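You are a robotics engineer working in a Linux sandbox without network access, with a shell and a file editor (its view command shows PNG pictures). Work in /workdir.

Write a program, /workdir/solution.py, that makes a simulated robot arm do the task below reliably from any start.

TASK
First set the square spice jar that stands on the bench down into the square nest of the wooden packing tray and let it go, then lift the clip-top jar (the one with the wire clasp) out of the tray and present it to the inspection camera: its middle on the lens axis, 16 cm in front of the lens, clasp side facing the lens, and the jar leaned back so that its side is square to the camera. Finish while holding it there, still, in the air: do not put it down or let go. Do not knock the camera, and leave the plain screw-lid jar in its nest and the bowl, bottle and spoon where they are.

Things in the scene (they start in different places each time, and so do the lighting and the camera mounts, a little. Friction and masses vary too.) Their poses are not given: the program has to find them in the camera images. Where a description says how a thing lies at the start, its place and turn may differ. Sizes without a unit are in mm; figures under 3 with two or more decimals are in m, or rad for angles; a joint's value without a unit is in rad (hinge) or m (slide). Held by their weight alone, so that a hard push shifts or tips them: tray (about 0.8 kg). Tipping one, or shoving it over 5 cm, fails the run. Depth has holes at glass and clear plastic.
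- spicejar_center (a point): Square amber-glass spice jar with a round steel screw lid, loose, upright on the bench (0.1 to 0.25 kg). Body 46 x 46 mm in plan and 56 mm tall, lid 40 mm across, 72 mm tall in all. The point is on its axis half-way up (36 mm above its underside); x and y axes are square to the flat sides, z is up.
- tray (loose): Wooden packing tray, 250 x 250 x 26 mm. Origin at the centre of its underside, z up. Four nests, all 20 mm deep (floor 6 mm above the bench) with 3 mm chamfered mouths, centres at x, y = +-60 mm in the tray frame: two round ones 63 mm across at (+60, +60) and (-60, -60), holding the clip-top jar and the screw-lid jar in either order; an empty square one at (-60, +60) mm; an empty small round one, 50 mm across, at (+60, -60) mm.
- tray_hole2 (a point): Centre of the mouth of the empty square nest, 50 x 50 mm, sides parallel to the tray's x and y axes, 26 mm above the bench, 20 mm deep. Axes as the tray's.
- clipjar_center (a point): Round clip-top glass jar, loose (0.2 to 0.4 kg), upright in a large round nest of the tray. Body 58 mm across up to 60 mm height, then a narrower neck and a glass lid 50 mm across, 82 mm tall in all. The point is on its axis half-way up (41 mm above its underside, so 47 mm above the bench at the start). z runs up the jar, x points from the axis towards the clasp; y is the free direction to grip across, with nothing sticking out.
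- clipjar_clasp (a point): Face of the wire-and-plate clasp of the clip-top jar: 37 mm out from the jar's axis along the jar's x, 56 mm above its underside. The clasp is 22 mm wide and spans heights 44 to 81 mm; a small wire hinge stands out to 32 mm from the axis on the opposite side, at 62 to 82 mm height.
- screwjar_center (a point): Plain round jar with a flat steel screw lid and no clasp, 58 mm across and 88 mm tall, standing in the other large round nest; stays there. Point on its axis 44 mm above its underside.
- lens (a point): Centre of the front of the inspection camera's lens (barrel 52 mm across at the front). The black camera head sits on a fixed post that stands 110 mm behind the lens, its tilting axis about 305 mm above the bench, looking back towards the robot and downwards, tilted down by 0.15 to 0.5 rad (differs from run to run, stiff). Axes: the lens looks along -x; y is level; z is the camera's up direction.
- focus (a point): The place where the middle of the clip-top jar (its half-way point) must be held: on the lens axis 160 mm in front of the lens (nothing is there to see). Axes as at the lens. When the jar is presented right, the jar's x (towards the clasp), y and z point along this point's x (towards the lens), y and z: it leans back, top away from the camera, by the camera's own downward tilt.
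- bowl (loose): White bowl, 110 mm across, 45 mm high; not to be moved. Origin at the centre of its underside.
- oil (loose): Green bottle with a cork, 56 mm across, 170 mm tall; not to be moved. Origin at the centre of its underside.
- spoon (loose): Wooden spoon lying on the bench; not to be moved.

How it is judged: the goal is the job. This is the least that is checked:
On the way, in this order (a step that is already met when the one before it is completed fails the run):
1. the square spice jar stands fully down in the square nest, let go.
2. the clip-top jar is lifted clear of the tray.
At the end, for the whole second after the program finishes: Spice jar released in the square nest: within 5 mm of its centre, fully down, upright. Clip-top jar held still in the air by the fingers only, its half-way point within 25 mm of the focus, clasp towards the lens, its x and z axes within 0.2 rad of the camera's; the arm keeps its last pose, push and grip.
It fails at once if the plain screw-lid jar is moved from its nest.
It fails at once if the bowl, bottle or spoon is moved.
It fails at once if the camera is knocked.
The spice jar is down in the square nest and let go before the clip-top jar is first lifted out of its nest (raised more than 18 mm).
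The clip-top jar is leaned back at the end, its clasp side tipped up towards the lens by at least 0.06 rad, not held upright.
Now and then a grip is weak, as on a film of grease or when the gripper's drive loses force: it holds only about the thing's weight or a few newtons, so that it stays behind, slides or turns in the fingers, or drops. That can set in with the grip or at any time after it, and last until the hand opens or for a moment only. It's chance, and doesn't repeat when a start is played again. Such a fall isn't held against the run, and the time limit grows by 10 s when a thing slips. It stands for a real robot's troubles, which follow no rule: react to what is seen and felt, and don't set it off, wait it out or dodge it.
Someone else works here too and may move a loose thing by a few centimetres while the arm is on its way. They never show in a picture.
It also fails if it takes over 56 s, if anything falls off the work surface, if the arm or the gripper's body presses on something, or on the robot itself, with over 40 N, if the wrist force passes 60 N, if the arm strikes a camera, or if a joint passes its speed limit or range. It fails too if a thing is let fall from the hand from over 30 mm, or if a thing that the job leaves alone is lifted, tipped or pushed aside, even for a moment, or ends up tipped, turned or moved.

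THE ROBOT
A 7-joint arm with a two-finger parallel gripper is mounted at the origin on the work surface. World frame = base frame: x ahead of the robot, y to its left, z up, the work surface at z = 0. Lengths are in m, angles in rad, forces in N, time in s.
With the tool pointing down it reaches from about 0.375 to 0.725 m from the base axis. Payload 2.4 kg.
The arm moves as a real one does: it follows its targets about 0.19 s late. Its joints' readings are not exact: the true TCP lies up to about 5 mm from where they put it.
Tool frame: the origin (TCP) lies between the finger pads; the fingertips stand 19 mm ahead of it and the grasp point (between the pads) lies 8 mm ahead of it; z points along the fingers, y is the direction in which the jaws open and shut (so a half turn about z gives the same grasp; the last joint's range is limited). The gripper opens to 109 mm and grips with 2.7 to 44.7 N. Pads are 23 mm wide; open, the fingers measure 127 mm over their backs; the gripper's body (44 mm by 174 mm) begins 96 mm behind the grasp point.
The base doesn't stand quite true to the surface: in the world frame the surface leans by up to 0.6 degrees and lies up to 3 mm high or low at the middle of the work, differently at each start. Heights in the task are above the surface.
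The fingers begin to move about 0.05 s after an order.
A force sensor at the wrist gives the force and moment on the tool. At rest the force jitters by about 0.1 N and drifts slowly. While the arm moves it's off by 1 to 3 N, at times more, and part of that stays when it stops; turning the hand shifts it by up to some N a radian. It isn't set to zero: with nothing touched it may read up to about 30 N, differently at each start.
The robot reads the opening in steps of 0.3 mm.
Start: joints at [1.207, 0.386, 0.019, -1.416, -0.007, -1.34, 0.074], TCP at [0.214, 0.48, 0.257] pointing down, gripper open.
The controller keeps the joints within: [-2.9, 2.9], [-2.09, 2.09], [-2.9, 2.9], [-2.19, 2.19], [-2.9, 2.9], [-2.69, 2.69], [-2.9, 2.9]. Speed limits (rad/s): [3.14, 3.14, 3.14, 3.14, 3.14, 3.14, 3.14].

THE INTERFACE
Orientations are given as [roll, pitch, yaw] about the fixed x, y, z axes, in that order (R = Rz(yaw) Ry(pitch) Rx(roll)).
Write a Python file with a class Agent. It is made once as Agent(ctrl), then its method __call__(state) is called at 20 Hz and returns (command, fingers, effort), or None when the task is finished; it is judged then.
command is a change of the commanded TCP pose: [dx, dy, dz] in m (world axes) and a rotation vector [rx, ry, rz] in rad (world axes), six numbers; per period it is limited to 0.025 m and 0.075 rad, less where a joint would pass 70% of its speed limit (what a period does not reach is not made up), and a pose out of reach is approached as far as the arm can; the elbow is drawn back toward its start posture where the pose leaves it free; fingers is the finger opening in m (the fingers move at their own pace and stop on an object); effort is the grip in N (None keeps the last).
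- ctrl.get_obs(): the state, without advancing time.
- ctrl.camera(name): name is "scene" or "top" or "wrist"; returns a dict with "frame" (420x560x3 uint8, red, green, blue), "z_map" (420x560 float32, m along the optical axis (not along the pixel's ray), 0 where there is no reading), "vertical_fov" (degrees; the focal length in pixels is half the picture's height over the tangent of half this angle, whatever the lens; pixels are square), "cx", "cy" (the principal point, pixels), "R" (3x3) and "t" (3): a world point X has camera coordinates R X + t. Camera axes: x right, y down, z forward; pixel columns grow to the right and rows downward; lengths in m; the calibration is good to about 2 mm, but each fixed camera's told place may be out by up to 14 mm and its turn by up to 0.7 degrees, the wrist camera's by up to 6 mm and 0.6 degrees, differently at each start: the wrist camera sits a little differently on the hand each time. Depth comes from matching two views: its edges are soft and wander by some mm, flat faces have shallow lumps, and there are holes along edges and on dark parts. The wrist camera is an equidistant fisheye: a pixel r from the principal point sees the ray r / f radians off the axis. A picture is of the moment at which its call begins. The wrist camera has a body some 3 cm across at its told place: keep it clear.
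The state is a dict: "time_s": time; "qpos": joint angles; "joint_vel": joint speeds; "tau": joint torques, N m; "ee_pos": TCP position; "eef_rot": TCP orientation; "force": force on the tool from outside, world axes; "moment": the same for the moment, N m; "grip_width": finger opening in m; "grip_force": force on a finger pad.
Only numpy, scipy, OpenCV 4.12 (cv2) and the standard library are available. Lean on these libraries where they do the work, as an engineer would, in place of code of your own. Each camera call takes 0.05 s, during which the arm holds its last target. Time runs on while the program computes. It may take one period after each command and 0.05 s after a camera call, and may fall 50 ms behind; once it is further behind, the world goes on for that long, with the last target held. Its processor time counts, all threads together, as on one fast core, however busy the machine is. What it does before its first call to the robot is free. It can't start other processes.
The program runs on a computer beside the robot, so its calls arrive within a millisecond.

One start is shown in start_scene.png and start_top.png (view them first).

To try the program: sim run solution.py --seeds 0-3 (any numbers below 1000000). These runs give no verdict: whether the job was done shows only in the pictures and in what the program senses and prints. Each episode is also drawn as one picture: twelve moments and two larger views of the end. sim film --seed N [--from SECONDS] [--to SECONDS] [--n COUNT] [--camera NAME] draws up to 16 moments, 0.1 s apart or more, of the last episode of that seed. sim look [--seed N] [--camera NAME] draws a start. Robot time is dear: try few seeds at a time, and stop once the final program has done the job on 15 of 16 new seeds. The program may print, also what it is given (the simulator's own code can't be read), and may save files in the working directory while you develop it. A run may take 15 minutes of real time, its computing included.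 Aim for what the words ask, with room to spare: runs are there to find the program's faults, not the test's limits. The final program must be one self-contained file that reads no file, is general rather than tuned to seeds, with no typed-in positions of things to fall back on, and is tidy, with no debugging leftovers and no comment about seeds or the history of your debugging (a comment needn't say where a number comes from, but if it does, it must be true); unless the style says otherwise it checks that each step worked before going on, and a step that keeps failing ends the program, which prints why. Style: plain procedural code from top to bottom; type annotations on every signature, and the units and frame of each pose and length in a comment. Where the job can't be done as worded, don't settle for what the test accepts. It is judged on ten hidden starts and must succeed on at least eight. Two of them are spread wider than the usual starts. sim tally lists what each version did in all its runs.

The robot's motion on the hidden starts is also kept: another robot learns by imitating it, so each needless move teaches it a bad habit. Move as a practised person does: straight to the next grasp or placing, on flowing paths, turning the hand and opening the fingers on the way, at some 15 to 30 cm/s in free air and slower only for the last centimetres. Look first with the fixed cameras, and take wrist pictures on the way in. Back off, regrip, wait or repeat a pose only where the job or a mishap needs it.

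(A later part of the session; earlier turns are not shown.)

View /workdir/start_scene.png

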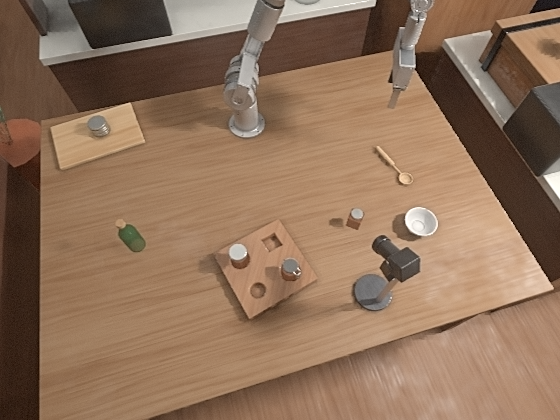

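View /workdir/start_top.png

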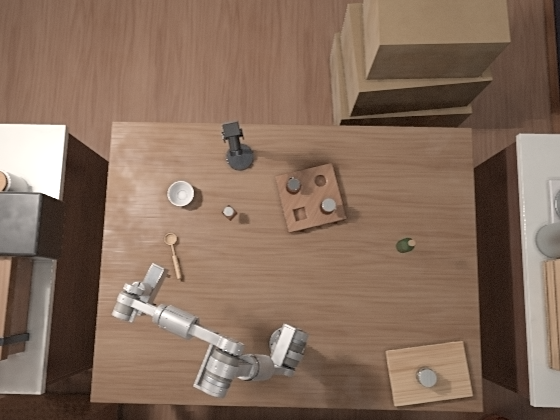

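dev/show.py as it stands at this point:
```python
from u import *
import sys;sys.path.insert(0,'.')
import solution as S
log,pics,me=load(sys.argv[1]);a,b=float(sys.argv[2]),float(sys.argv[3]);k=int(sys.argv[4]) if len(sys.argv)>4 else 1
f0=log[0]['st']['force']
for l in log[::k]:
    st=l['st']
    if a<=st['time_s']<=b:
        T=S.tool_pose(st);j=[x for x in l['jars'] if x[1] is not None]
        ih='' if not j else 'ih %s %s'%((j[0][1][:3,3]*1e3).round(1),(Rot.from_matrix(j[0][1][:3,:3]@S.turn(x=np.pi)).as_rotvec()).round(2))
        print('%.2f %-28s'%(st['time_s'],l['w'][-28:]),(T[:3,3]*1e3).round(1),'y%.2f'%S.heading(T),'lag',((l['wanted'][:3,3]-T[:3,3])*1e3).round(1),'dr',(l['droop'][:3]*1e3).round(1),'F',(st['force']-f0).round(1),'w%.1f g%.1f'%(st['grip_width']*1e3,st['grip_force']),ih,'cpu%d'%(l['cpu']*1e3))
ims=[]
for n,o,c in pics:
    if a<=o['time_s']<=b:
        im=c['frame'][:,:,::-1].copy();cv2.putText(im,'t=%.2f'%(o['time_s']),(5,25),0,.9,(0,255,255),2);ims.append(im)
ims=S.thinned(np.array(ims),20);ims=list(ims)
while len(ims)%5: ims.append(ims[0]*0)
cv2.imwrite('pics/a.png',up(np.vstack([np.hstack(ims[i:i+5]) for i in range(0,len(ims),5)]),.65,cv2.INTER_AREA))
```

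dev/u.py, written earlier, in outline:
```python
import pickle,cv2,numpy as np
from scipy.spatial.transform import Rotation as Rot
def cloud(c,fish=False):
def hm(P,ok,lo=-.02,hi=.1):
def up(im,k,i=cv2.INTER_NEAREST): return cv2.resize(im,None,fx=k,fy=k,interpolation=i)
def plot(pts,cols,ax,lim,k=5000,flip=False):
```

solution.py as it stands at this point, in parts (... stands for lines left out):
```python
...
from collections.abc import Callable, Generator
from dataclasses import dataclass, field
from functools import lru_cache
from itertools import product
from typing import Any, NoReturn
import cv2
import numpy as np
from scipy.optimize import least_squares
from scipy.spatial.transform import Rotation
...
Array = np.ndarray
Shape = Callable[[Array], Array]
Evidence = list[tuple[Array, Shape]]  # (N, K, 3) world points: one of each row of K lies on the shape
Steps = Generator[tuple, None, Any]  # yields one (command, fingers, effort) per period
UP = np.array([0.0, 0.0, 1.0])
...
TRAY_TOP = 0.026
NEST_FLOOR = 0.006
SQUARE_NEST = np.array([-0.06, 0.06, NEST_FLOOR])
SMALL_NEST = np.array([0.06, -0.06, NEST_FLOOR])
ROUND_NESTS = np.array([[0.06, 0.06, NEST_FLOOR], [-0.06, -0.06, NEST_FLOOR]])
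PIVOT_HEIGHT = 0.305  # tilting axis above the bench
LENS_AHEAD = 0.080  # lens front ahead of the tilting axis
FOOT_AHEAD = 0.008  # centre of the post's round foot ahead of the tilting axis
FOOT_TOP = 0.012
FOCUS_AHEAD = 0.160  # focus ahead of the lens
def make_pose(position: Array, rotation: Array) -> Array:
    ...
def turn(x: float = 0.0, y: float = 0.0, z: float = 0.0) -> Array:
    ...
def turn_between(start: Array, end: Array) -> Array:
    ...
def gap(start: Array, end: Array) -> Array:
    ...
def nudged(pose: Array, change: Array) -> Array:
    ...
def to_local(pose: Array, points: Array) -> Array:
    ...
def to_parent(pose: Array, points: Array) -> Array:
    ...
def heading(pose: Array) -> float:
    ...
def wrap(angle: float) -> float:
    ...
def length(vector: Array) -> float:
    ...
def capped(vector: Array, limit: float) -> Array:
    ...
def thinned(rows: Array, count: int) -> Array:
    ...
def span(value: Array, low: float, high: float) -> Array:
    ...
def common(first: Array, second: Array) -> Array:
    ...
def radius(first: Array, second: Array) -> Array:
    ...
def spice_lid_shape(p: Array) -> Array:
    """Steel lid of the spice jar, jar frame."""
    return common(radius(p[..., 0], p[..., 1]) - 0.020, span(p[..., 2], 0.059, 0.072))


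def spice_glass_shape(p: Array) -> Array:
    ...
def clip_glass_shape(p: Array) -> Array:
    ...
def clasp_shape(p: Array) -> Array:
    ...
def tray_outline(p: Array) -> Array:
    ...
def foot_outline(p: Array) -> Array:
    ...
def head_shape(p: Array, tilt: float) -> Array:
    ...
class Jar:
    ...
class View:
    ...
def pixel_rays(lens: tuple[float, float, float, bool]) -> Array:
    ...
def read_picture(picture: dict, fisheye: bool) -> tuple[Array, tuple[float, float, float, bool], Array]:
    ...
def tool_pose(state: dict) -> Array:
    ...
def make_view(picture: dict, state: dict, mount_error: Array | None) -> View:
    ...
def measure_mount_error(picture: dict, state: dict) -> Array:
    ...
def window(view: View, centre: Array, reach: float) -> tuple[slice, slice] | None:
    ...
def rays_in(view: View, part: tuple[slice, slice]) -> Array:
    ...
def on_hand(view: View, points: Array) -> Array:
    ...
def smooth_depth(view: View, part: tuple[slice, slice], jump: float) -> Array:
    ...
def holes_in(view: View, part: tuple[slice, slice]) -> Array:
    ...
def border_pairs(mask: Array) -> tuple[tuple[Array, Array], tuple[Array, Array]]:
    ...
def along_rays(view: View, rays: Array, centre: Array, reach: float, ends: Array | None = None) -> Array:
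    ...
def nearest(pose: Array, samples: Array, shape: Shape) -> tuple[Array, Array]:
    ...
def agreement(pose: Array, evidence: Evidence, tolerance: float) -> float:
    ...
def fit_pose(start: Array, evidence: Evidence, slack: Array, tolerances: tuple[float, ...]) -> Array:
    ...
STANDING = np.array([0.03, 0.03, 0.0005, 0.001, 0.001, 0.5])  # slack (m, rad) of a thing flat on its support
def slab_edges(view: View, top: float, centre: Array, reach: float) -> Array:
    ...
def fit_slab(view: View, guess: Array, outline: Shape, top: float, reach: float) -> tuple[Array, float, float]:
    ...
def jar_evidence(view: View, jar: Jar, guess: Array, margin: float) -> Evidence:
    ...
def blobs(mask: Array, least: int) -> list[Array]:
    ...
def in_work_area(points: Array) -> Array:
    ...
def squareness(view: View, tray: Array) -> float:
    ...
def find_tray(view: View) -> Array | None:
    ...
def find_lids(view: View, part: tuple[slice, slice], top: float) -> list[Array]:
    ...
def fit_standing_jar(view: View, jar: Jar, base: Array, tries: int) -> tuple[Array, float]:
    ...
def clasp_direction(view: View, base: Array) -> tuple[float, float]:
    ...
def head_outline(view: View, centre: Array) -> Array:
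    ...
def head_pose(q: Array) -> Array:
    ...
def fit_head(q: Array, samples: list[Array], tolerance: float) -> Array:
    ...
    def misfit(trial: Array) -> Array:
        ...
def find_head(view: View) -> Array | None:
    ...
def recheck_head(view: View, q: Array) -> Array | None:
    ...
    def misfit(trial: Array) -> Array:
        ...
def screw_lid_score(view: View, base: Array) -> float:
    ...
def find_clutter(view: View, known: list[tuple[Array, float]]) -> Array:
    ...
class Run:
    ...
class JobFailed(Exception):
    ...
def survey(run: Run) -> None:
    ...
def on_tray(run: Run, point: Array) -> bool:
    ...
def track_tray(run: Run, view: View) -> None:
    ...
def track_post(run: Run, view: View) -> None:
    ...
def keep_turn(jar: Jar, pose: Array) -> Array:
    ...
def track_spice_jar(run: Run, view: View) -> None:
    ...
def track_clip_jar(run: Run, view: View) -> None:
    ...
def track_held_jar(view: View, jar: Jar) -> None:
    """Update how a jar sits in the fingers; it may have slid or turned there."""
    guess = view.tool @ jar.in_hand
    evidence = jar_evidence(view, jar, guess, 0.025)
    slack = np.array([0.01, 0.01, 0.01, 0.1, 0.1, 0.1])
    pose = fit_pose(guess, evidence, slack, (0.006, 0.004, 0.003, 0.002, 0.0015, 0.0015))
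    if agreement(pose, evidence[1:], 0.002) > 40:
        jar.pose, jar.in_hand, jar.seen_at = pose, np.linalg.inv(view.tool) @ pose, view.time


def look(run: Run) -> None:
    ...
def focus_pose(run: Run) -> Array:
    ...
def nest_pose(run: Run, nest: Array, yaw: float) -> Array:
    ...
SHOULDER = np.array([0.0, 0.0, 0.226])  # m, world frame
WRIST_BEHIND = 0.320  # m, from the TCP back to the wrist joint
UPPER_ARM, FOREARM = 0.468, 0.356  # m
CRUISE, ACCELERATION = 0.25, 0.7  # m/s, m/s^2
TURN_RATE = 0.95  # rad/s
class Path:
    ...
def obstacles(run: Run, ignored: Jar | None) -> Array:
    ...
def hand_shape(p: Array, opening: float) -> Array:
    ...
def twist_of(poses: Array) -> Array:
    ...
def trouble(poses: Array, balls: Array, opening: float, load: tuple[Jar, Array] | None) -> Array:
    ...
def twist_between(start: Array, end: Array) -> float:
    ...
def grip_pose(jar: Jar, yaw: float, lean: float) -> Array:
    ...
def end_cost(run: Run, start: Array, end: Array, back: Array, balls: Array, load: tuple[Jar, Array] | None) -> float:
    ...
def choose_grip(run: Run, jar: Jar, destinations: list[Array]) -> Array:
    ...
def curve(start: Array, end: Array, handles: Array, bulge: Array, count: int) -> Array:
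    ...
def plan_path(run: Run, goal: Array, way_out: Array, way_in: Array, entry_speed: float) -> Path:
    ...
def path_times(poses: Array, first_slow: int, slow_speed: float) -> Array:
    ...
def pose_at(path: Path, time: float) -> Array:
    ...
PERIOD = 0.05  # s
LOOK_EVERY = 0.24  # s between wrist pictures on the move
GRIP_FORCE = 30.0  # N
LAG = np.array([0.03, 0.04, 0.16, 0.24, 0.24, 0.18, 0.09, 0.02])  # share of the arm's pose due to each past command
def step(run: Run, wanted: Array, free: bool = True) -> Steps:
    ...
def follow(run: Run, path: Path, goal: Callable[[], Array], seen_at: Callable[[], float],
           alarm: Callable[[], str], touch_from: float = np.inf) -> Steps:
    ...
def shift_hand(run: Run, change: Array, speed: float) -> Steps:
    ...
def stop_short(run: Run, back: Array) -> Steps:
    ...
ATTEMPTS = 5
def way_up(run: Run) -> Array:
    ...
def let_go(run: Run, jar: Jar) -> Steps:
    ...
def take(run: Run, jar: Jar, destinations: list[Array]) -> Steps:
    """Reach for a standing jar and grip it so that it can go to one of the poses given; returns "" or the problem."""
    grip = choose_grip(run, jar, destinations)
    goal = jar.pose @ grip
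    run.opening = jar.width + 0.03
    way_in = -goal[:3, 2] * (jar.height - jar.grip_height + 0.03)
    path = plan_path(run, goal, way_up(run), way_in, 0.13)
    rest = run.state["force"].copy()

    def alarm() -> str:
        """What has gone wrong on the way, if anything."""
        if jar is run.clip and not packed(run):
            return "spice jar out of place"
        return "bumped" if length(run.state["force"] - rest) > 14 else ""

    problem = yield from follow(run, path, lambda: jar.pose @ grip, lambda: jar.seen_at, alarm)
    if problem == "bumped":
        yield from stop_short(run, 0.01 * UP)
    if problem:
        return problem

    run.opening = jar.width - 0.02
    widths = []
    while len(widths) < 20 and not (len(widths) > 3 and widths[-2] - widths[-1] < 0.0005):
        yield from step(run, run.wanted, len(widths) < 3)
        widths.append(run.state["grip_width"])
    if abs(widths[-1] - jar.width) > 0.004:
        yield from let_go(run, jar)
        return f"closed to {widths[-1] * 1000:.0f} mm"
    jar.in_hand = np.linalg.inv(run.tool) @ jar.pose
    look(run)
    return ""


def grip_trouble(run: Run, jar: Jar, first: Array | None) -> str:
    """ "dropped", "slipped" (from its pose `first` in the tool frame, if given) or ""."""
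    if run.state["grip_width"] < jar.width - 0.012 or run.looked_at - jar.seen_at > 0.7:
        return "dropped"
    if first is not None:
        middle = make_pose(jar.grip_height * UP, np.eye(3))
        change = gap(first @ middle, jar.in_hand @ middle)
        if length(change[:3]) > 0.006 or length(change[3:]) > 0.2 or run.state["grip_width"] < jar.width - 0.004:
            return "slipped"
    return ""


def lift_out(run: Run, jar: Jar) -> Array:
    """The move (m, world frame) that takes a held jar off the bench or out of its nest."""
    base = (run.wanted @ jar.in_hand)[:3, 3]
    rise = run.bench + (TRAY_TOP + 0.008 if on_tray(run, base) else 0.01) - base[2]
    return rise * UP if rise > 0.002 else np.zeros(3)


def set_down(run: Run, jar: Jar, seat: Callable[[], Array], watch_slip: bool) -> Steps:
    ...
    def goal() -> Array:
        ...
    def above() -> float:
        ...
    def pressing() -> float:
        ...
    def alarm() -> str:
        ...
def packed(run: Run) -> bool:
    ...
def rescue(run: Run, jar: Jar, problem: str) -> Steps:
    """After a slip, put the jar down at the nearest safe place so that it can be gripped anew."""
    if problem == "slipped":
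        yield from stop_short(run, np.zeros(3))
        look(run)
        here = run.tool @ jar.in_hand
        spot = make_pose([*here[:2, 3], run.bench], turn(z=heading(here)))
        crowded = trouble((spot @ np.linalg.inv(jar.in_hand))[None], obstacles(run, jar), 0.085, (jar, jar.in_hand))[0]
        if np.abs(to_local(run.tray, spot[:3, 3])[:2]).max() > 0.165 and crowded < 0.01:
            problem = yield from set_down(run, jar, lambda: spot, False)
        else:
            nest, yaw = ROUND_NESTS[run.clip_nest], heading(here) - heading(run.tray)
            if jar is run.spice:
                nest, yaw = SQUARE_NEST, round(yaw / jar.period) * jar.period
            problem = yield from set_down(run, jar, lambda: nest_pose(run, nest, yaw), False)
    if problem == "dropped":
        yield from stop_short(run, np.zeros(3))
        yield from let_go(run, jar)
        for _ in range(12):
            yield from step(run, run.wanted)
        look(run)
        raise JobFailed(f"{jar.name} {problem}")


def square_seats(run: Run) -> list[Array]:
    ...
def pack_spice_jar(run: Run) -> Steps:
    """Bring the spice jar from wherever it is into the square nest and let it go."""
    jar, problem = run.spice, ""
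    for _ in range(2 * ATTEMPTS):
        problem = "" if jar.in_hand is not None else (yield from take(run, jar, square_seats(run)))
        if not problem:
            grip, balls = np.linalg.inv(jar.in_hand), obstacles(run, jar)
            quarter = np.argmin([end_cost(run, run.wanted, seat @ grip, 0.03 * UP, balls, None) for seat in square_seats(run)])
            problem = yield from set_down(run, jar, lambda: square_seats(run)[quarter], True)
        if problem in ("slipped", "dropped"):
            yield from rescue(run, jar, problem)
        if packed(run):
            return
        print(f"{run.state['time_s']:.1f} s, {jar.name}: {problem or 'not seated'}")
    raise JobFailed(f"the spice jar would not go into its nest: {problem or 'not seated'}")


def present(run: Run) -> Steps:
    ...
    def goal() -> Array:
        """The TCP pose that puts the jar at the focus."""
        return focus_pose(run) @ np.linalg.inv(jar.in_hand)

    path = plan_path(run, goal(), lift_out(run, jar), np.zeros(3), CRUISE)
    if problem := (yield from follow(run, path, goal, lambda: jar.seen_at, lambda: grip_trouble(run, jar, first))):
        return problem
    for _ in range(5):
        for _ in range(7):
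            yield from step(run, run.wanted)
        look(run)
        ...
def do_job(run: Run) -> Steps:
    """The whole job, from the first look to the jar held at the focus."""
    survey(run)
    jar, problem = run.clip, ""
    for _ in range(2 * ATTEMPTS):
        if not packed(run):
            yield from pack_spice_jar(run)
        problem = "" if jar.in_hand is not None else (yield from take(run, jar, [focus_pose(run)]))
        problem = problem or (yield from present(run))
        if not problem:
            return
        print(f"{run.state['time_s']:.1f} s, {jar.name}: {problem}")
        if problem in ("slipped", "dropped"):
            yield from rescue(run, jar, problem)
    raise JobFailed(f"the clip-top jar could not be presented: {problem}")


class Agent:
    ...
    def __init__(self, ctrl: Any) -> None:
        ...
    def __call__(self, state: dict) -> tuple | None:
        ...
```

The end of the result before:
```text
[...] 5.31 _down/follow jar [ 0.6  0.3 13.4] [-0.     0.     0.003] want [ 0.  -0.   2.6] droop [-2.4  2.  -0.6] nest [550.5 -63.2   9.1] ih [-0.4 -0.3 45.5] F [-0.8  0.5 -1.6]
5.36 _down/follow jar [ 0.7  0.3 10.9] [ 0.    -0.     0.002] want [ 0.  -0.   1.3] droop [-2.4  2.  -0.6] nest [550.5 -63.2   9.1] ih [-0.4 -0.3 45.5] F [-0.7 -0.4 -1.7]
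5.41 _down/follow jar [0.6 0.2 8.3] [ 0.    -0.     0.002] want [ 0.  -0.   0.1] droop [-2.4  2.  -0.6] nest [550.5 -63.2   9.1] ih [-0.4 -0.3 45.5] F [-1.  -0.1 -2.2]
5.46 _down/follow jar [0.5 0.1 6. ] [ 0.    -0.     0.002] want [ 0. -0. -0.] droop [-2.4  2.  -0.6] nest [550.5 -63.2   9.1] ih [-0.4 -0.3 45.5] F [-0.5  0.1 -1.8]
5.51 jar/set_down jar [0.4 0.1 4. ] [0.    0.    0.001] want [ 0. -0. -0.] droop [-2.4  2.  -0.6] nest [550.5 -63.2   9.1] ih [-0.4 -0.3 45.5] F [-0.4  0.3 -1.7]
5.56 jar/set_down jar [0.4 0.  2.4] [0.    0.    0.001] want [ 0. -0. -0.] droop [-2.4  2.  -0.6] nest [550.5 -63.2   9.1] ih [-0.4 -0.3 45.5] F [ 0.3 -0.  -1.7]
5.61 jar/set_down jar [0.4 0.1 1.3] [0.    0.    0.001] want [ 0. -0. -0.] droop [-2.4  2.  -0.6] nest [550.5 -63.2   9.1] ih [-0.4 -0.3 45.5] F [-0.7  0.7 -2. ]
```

```bash
cd /workdir; python3 dev/show.py 6901 0 8.5 | awk '$1<3.6' | cut -c1-200; cat > dev/t7.py <<'E'
from u import *
import sys;sys.path.insert(0,'.')
import solution as S
log,pics,me=load('6901');print(me)
ims=[]
for n,o,c in pics:
    if n=='wrist' and min(abs(o['time_s']-t) for t in(2.9,5.64,8.34))<.12:
        v=S.make_view(c,o,me);print(o['time_s'],v.bench,v.tool[:3,3])
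        ims.append(np.vstack([c['frame'][:,:,::-1],hm(v.points,v.valid,-.01,.12)]))
cv2.imwrite('pics/b.png',np.hstack(ims[:3]))
E
python3 dev/t7.py
```

View /workdir/pics/b.png

```text
0.00 pack_spice_jar/take/follow   [212.5 480.8 257.2] y1.15 lag [ 2.1 -1.  -0.6] dr [0. 0. 0.] F [0. 0. 0.] w108.9 g0.0  cpu167
0.34 pack_spice_jar/take/follow   [212.5 480.8 257.3] y1.15 lag [ 5.7 -2.8 -1.9] dr [ 0.  0. -0.] F [-0.1 -0.1 -0. ] w108.9 g0.0  cpu1
0.39 pack_spice_jar/take/follow   [212.6 480.8 257.3] y1.15 lag [11.  -5.4 -3.7] dr [ 0. -0. -0.] F [-0.   0.1  0. ] w105.8 g0.0  cpu0
0.44 pack_spice_jar/take/follow   [212.8 480.6 257.3] y1.15 lag [17.4 -8.5 -6.1] dr [ 0.1 -0.  -0.1] F [ 0.1 -0.4 -0.3] w99.7 g0.0  cpu1
0.49 pack_spice_jar/take/follow   [213.4 480.6 257.4] y1.14 lag [ 34.7 -17.5 -12.7] dr [ 0.3 -0.2 -0.2] F [-0.1 -0.4 -0.1] w93.1 g0.0  cpu19
0.59 pack_spice_jar/take/follow   [221.4 477.4 256.8] y1.11 lag [ 37.3 -19.5 -16. ] dr [ 0.3 -0.2 -0.3] F [ 0.6 -0.1  0.8] w79.6 g0.0  cpu1
0.64 pack_spice_jar/take/follow   [226.2 474.8 255.2] y1.10 lag [ 43.1 -22.2 -18.4] dr [ 0.3 -0.2 -0.5] F [-1.7  1.1  0.7] w77.3 g0.0  cpu0
0.69 pack_spice_jar/take/follow   [233.5 471.4 252.2] y1.08 lag [ 46.4 -24.1 -19.3] dr [ 0.3 -0.3 -0.5] F [-0.2  1.6 -0.2] w76.5 g0.0  cpu1
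0.74 pack_spice_jar/take/follow   [243.5 466.2 248.4] y1.05 lag [ 57.4 -29.3 -23.6] dr [ 0.1 -0.2 -0.6] F [-0.4 -0.1 -0.3] w76.2 g0.0  cpu19
0.84 pack_spice_jar/take/follow   [264.5 455.1 240.4] y1.00 lag [ 46.7 -23.5 -19.7] dr [ 0.  -0.2 -0.6] F [ 0.6  0.2 -0.2] w76.0 g0.0  cpu1
0.89 pack_spice_jar/take/follow   [274.7 449.7 236.9] y0.97 lag [ 47.  -23.2 -20.4] dr [-0.1 -0.1 -0.6] F [ 1.2 -1.5  1.5] w76.0 g0.0  cpu1
0.94 pack_spice_jar/take/follow   [284.9 444.6 232.8] y0.95 lag [ 47.3 -23.4 -20.6] dr [-0.3  0.  -0.7] F [-1.  -0.2  0.9] w76.0 g0.0  cpu0
0.99 pack_spice_jar/take/follow   [295.2 439.8 228.4] y0.93 lag [ 57.9 -28.8 -24.8] dr [-0.4  0.1 -0.7] F [0.4 0.6 1. ] w76.0 g0.0  cpu19
1.09 pack_spice_jar/take/follow   [315.4 429.7 219.8] y0.90 lag [ 48.1 -23.7 -20.6] dr [-0.5  0.1 -0.7] F [ 0.7 -0.6  0. ] w76.0 g0.0  cpu1
1.14 pack_spice_jar/take/follow   [325.3 424.1 216.3] y0.88 lag [ 48.6 -23.3 -21.6] dr [-0.6  0.1 -0.7] F [-0.6 -1.2  1.9] w76.0 g0.0  cpu1
1.19 pack_spice_jar/take/follow   [335.1 419.  211.7] y0.86 lag [ 49.2 -23.4 -21.6] dr [-0.6  0.2 -0.7] F [-1.3 -1.5  1.1] w76.0 g0.0  cpu1
1.24 pack_spice_jar/take/follow   [344.9 414.1 206.4] y0.84 lag [ 60.1 -28.5 -25.8] dr [-0.6  0.3 -0.7] F [-0.6  0.7  0. ] w76.0 g0.0  cpu20
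1.34 pack_spice_jar/take/follow   [366.5 402.3 196.9] y0.79 lag [ 48.8 -21.8 -21.2] dr [-0.7  0.4 -0.6] F [ 0.3 -0.8 -2.1] w76.0 g0.0  cpu1
1.39 pack_spice_jar/take/follow   [376.8 396.1 193.1] y0.77 lag [ 48.8 -20.6 -22.5] dr [-0.7  0.6 -0.6] F [ 1.  -2.1 -1.1] w76.0 g0.0  cpu2
1.44 pack_spice_jar/take/follow   [386.2 391.  188.6] y0.75 lag [ 49.5 -20.5 -23.1] dr [-0.7  0.7 -0.6] F [-0.3 -0.  -1.1] w76.0 g0.0  cpu1
1.49 pack_spice_jar/take/follow   [396.4 386.6 183.4] y0.73 lag [ 59.4 -25.8 -28.8] dr [-0.7  0.9 -0.5] F [ 1.1 -0.7 -1. ] w76.0 g0.0  cpu22
1.59 pack_spice_jar/take/follow   [417.3 377.9 173.3] y0.69 lag [ 48.4 -21.8 -24.5] dr [-0.7  0.9 -0.5] F [ 0.6  1.9 -0.5] w76.0 g0.0  cpu2
1.64 pack_spice_jar/take/follow   [426.6 372.  169.2] y0.66 lag [ 48.8 -20.6 -26.6] dr [-0.7  1.  -0.4] F [ 0.8 -0.8 -0. ] w76.0 g0.0  cpu1
1.69 pack_spice_jar/take/follow   [436.3 367.1 163.9] y0.64 lag [ 48.6 -20.3 -28. ] dr [-0.6  1.2 -0.4] F [ 0.1 -0.9 -0.7] w76.0 g0.0  cpu1
1.74 pack_spice_jar/take/follow   [447.  363.2 158. ] y0.62 lag [ 58.9 -27.  -34.4] dr [-0.6  1.2 -0.4] F [-0.6 -1.3 -0.2] w76.0 g0.0  cpu21
1.84 pack_spice_jar/take/follow   [467.4 353.8 145.9] y0.58 lag [ 45.5 -21.2 -26. ] dr [-0.6  1.3 -0.3] F [ 1.7  0.2 -1.1] w76.0 g0.0  cpu1
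1.89 pack_spice_jar/take/follow   [476.4 348.  141. ] y0.55 lag [ 41.  -17.6 -23.9] dr [-0.6  1.4 -0.3] F [-0.4 -0.5  2. ] w76.0 g0.0  cpu1
1.94 pack_spice_jar/take/follow   [486.  343.1 135.3] y0.53 lag [ 34.1 -14.1 -20.4] dr [-0.6  1.5 -0.3] F [-2.1 -0.3 -0.2] w76.0 g0.0  cpu0
1.99 pack_spice_jar/take/follow   [496.6 339.2 129.3] y0.51 lag [ 27.  -11.6 -23. ] dr [-0.6  1.6 -0.3] F [-0.4  1.6 -1.7] w76.0 g0.0  cpu21
2.09 pack_spice_jar/take/follow   [512.3 329.1 120.8] y0.48 lag [ 11.7  -1.6 -20.9] dr [-0.7  1.8 -0.3] F [ 1.4 -1.5 -0.5] w76.0 g0.0  cpu1
2.14 pack_spice_jar/take/follow   [516.4 327.8 117.8] y0.47 lag [  7.9  -0.4 -24.3] dr [-0.7  2.  -0.4] F [ 0.  -1.   0.7] w76.0 g0.0  cpu1
2.19 pack_spice_jar/take/follow   [519.7 327.5 113.8] y0.46 lag [  4.7  -0.1 -26.9] dr [-0.7  2.  -0.4] F [0.1 0.5 0.8] w76.0 g0.0  cpu1
2.24 pack_spice_jar/take/follow   [521.9 327.4 108.8] y0.46 lag [  2.7   0.1 -34.9] dr [-0.7  2.1 -0.4] F [-0.9 -0.1  0.1] w76.0 g0.0  cpu20
2.34 pack_spice_jar/take/follow   [524.6 328.9  98.2] y0.45 lag [ -0.1  -1.3 -30.7] dr [-0.7  2.  -0.4] F [-0.1 -0.2 -0.3] w76.0 g0.0  cpu1
2.39 pack_spice_jar/take/follow   [524.9 329.   92.9] y0.45 lag [ -0.3  -1.3 -31.7] dr [-0.8  1.9 -0.4] F [-0.7 -0.2  0.7] w76.0 g0.0  cpu1
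2.44 pack_spice_jar/take/follow   [525.3 329.4  86.5] y0.45 lag [ -0.7  -1.6 -30.4] dr [-0.8  1.8 -0.4] F [-0.8 -0.4  0.1] w76.0 g0.0  cpu1
2.49 pack_spice_jar/take/follow   [524.9 329.5  79.3] y0.45 lag [ -0.2  -1.6 -27.7] dr [-0.8  1.7 -0.4] F [-0.5 -0.2 -0.1] w76.0 g0.0  cpu25
2.59 pack_spice_jar/take/follow   [524.2 329.7  66.3] y0.45 lag [  0.6  -1.8 -15.6] dr [-0.8  1.7 -0.4] F [-0.  -0.  -0.2] w76.0 g0.0  cpu1
2.64 pack_spice_jar/take          [523.9 329.8  61.7] y0.45 lag [  0.8  -1.9 -11. ] dr [-0.8  1.6 -0.4] F [-0.1 -0.8 -0.5] w76.0 g0.0  cpu0
2.69 pack_spice_jar/take          [523.9 330.1  58. ] y0.45 lag [ 0.9 -2.2 -7.3] dr [-0.7  1.2 -0.5] F [-0.3 -0.4 -0.2] w76.0 g0.0  cpu0
2.74 pack_spice_jar/take          [523.5 330.5  55.1] y0.46 lag [ 1.2 -2.6 -4.4] dr [-0.5  0.9 -0.6] F [ 0.5  0.3 -0.8] w72.9 g0.0  cpu0
2.79 pack_spice_jar/take          [523.4 330.9  53.2] y0.46 lag [ 1.4 -2.9 -2.5] dr [-0.4  0.6 -0.7] F [-0.2  0.3 -1. ] w66.8 g0.0  cpu0
2.84 pack_spice_jar/take          [523.8 330.1  52.1] y0.46 lag [ 0.9 -2.2 -1.4] dr [-0.4  0.6 -0.7] F [-0.3 -0.3 -0.8] w60.2 g0.0  cpu0
2.89 pack_spice_jar/take          [524.3 329.4  51.5] y0.46 lag [ 0.4 -1.5 -0.8] dr [-0.4  0.6 -0.7] F [-0.8  0.  -0.6] w52.8 g0.0  cpu0
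2.94 pack_spice_jar/take          [524.8 328.6  51.1] y0.45 lag [-0.  -0.7 -0.4] dr [-0.4  0.6 -0.7] F [ 0.2 -1.2  3.6] w45.9 g20.5  cpu0
2.99 ck_spice_jar/set_down/follow [524.9 328.4  51.1] y0.45 lag [-0.1 -0.5  0.7] dr [-0.4  0.6 -0.7] F [-0.3  0.2  5.4] w45.9 g30.0 ih [-0.2 -0.2 46.3] [ 0. -0.  0.] cpu22
3.09 ck_spice_jar/set_down/follow [524.9 328.4  51. ] y0.45 lag [-0.1 -0.5  3.2] dr [-0.4  0.5 -0.7] F [-1.1  1.3 10.8] w45.9 g30.0 ih [-0.2 -0.2 46.3] [ 0. -0.  0.] cpu1
3.14 ck_spice_jar/set_down/follow [525.2 328.5  49.9] y0.45 lag [-0.4 -0.6  8.6] dr [-0.5  0.4 -0.6] F [-0.3 -0.3 -0.2] w45.9 g11.9 ih [-0.2 -0.2 46.3] [ 0. -0.  0.] cpu1
3.19 ck_spice_jar/set_down/follow [525.1 327.9  49.8] y0.45 lag [-0.3 -0.8 14. ] dr [-0.5  0.4 -0.4] F [-0.3 -0.3  1.3] w45.9 g8.8 ih [-0.2 -0.2 46.3] [ 0. -0.  0.] cpu1
3.24 ck_spice_jar/set_down/follow [524.9 327.5  49.9] y0.45 lag [  1.1 -10.4  21.8] dr [-0.5  0.5 -0.1] F [ 0.6 -0.5 -1.3] w45.9 g8.5 ih [ 0.   0.  44.8] [-0.    0.    0.01] cpu19
3.34 ck_spice_jar/set_down/follow [523.5 325.8  53.9] y0.45 lag [  3.5 -16.8  21.4] dr [-0.3  0.8  0.3] F [ 0.7 -0.6 -0.3] w45.9 g8.5 ih [ 0.   0.  44.8] [-0.    0.    0.01] cpu1
3.39 ck_spice_jar/set_down/follow [523.4 325.1  57.1] y0.45 lag [  4.9 -26.5  21.8] dr [-0.2  0.8  0.4] F [-0.2  0.7 -1. ] w45.9 g8.5 ih [ 0.   0.  44.8] [-0.    0.    0.01] cpu1
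3.44 ck_spice_jar/set_down/follow [523.9 322.7  61.6] y0.44 lag [  5.7 -35.8  20.8] dr [-0.2  0.9  0.5] F [-1.   0.8 -0.5] w45.9 g8.5 ih [ 0.   0.  44.8] [-0.    0.    0.01] cpu1
3.49 ck_spice_jar/set_down/follow [525.5 318.8  66.9] y0.42 lag [  5.  -55.3  21.8] dr [-0.2  0.9  0.5] F [-0.7  1.  -2.4] w45.9 g30.0 ih [ 5.   0.5 45.5] [-0.01  0.   -0.02] cpu20
3.59 ck_spice_jar/set_down/follow [529.  302.9  76.3] y0.38 lag [  1.7 -51.1  15.2] dr [-0.3  1.   0.5] F [ 0.4 -1.  -0.9] w45.9 g30.0 ih [ 5.   0.5 45.5] [-0.01  0.   -0.02] cpu1
[-0.0041  0.0004  0.0014]
2.9917 0.004566574069230957 [0.5249 0.3284 0.0511]
5.6417 0.0015058042252238562 [ 0.5727 -0.0843  0.0835]
8.3417 0.0015270534760709106 [ 0.5725 -0.0856  0.0664]
```

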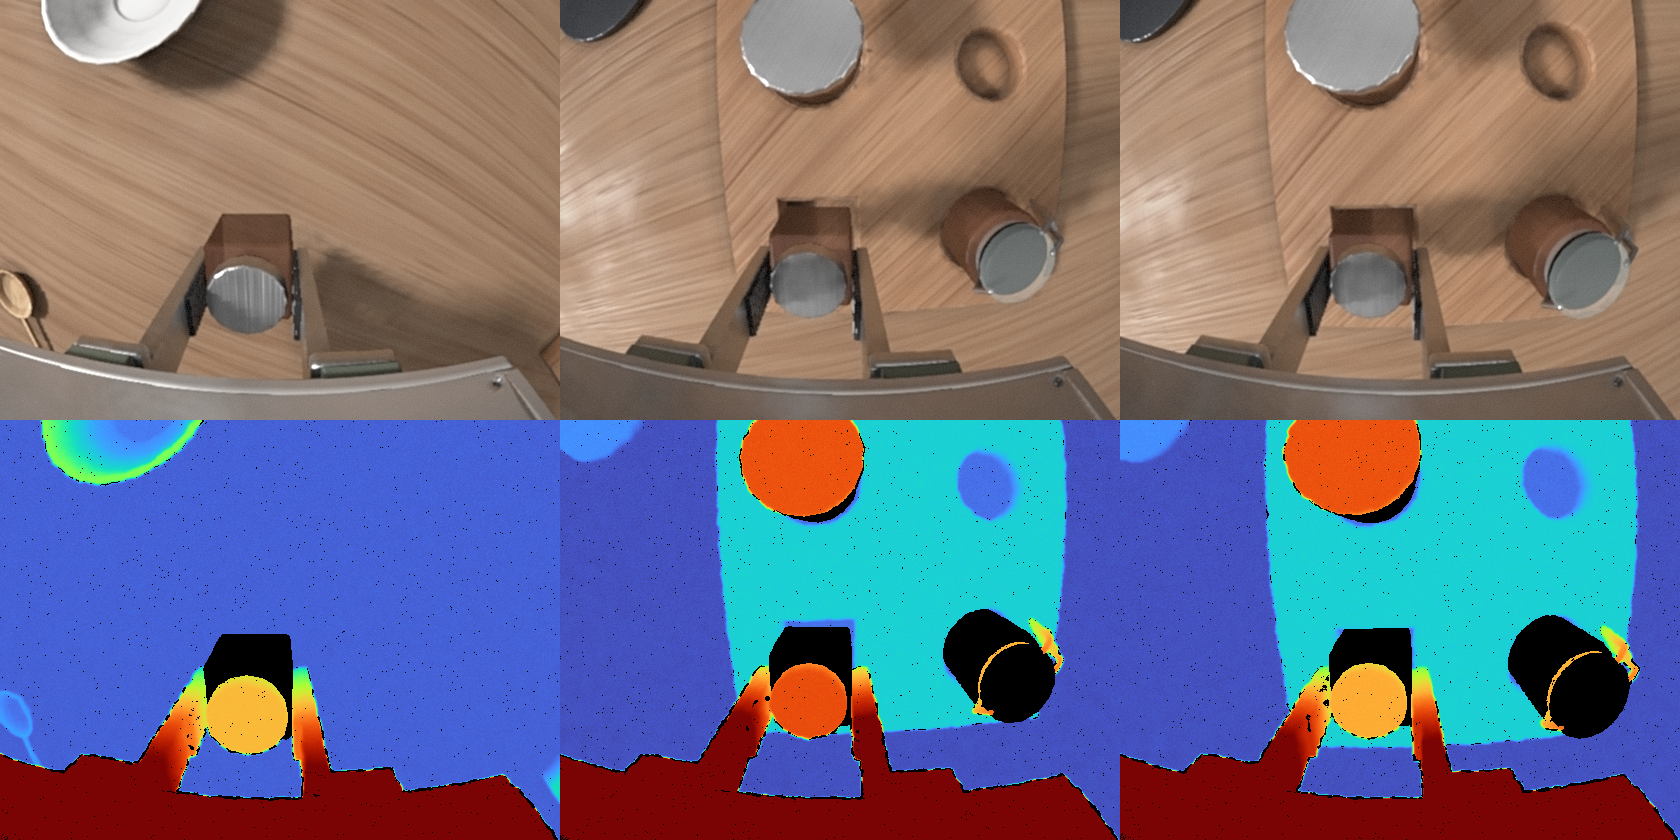

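```bash
cd /workdir; python3 - <<'E'
s=open('solution.py').read()
def rep(a,b,n=1):
    global s
    assert s.count(a)>=1,a
    s=s.replace(a,b)
rep('''    """Steel lid of the spice jar, jar frame."""
    return common(radius(p[..., 0], p[..., 1]) - 0.020, span(p[..., 2], 0.059, 0.072))''','''    """Steel lid of the spice jar, jar frame; it has no underside, as none can be seen."""
    return common(radius(p[..., 0], p[..., 1]) - 0.020, p[..., 2] - 0.072)''')
rep('''    evidence = jar_evidence(view, jar, guess, 0.025)
    slack''','''    evidence = jar_evidence(view, jar, guess, 0.03)
    guess = max((nudged(guess, np.r_[0, 0, -slide, 0, 0, 0]) for slide in (0.0, -0.006, 0.006, 0.012, 0.018, 0.025)),
                key=lambda option: agreement(option, evidence, 0.003))
    slack''')
a=s.index("def grip_trouble");b=s.index("def lift_out")
s=s[:a]+'''def grip_trouble(run: Run, jar: Jar, first: Array | None) -> str:
    """Says "dropped", or "slipped" if the grip is failing or the jar has left `first` (pose, tool frame), else ""."""
    if run.state["grip_width"] < jar.width - 0.018:
        return "dropped"
    if first is None:
        return ""
    middle = make_pose(jar.grip_height * UP, np.eye(3))
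    change = gap(first @ middle, jar.in_hand @ middle)
    felt = run.state["grip_force"] < 0.6 * GRIP_FORCE or run.state["grip_width"] < jar.width - 0.004
    seen = length(change[:3]) > 0.006 or length(change[3:]) > 0.2 or run.looked_at - jar.seen_at > 0.6
    return "slipped" if felt or seen else ""


'''+s[b:]
rep("    run.opening = jar.width - 0.02\n","    yield from step(run, run.wanted)\n    run.opening = jar.width - 0.025\n")
rep('''    way_in = -goal[:3, 2] * (jar.height - jar.grip_height + 0.03)
    path = plan_path(run, goal, way_up(run), way_in, 0.13)
''','''    way_out, way_in = way_up(run), -goal[:3, 2] * (jar.height - jar.grip_height + 0.03)
    off = gap(run.wanted, goal)
    if length(off[:2]) < 0.01 and abs(off[2]) < 0.05 and length(off[3:]) < 0.2:  # the fingers are around it already
        way_out = way_in = np.zeros(3)
    path = plan_path(run, goal, way_out, way_in, 0.13)
''')
rep('''        if problem in ("slipped", "dropped"):
            yield from rescue(run, jar, problem)
        if packed(run):
            return
        print(f"{run.state['time_s']:.1f} s, {jar.name}: {problem or 'not seated'}")
''','''        if not problem and packed(run):
            return
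        print(f"{run.state['time_s']:.1f} s, {jar.name}: {problem or 'not seated'}")
        if problem in ("slipped", "dropped"):
            yield from rescue(run, jar, problem)
        if packed(run):
            return
''')
open('solution.py','w').write(s)
E
cat > dev/t8.py <<'E'
from u import *
import sys;sys.path.insert(0,'.')
import solution as S
log,pics,me=load('6901');jar=S.Run(*[None]*5).spice;jar.in_hand=S.make_pose([0,0,.046],S.turn(x=np.pi))
for n,o,c in pics:
    if n=='wrist' and 2.9<o['time_s']<7:
        v=S.make_view(c,o,me);S.track_held_jar(v,jar);print(o['time_s'],jar.seen_at==v.time,jar.in_hand[:3,3],Rot.from_matrix(jar.in_hand[:3,:3]@S.turn(x=np.pi)).as_rotvec())
E
python3 dev/t8.py;  sim run dev/wrap.py --seeds 4-9
```

```text
2.9917 True [ 0.     -0.0003  0.0462] [0.0057 0.0044 0.0026]
3.2417 True [0.     0.0001 0.0449] [-0.0015  0.0033  0.0039]
3.4917 True [0.0016 0.0001 0.0586] [-0.0034  0.005   0.0004]
3.7417 True [0.0014 0.     0.0586] [-0.0004  0.0014  0.0026]
3.9917 True [0.0016 0.0004 0.0586] [-0.0092  0.0045  0.0057]
4.2417 True [0.0015 0.0001 0.0585] [-0.0036  0.0047  0.0078]
4.4917 True [0.0016 0.0002 0.0584] [-0.0023  0.0035  0.005 ]
4.7417 True [0.0016 0.0001 0.0586] [-0.0018  0.0019  0.0034]
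4.9917 True [0.0017 0.0002 0.0584] [-0.0047  0.0054  0.0076]
5.2417 True [0.0018 0.0002 0.0585] [-0.001   0.0081  0.0046]
5.6417 True [0.0016 0.0003 0.0584] [-0.0054  0.0043  0.0023]
5.8917 True [0.0014 0.0001 0.0584] [-0.0005 -0.     -0.0019]
6.3917 True [0.0012 0.0002 0.0584] [-0.0061 -0.0032  0.0061]
6.6417 True [ 0.0012 -0.0001  0.0584] [0.0043 0.0012 0.0003]
seed 4: ran (13.54 s, 0.09 s of it while the program computed)
  peaks (forces smoothed over 0.04 s; joint_speed as a share of its limit): {'wrist_N': 25.28, 'joint_speed': 0.26}
  printed:
    6.0 s, spice jar: blocked
    finished at 12.19 spice off [-0.7  0.7  0.1]
    log 3644
seed 5: ran (14.5 s, 0.1 s of it while the program computed)
  peaks (forces smoothed over 0.04 s; joint_speed as a share of its limit): {'wrist_N': 28.47, 'joint_speed': 0.33}
  printed:
    5.8 s, spice jar: blocked
    8.1 s, clip-top jar: moved
    finished at 13.15 spice off [ 0.5 -2.   0.2]
    log 6913
seed 6: ran (13.88 s, 0.08 s of it while the program computed)
  peaks (forces smoothed over 0.04 s; joint_speed as a share of its limit): {'wrist_N': 10.53, 'joint_speed': 0.29}
  printed:
    7.8 s, clip-top jar: moved
    finished at 12.53 spice off [-0.3  0.7 -0. ]
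    log 7791
seed 7: ran (11.18 s, 0.13 s of it while the program computed)
  peaks (forces smoothed over 0.04 s; joint_speed as a share of its limit): {'wrist_N': 12.86, 'joint_speed': 0.45}
  printed:
    finished at 9.78 spice off [-0.6 -1.5  0.1]
    log 9150
seed 8: ran (13.18 s, 0.08 s of it while the program computed)
  peaks (forces smoothed over 0.04 s; joint_speed as a share of its limit): {'wrist_N': 8.41, 'joint_speed': 0.29}; upsets: ['spicejar was moved 16 mm at 1.5 s']
  printed:
    5.6 s, spice jar: slipped
    7.9 s, clip-top jar: moved
    finished at 11.83 spice off [-0.9 -0.4  0.2]
    log 3560
seed 9: ran (13.74 s, 0.09 s of it while the program computed)
  peaks (forces smoothed over 0.04 s; joint_speed as a share of its limit): {'wrist_N': 12.59, 'joint_speed': 0.5}; upsets: ['spicejar was moved 22 mm at 1.4 s']
  printed:
    7.2 s, clip-top jar: moved
    finished at 12.39 spice off [ 2.   2.9 -0. ]
    log 5655
seed 4 drawn, picture: /workdir/pics/film_25_4.png
seed 5 drawn, picture: /workdir/pics/film_25_5.png
seed 6 drawn, picture: /workdir/pics/film_25_6.png
seed 7 drawn, picture: /workdir/pics/film_25_7.png
seed 8 drawn, picture: /workdir/pics/film_25_8.png
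seed 9 drawn, picture: /workdir/pics/film_25_9.png
6 run
```

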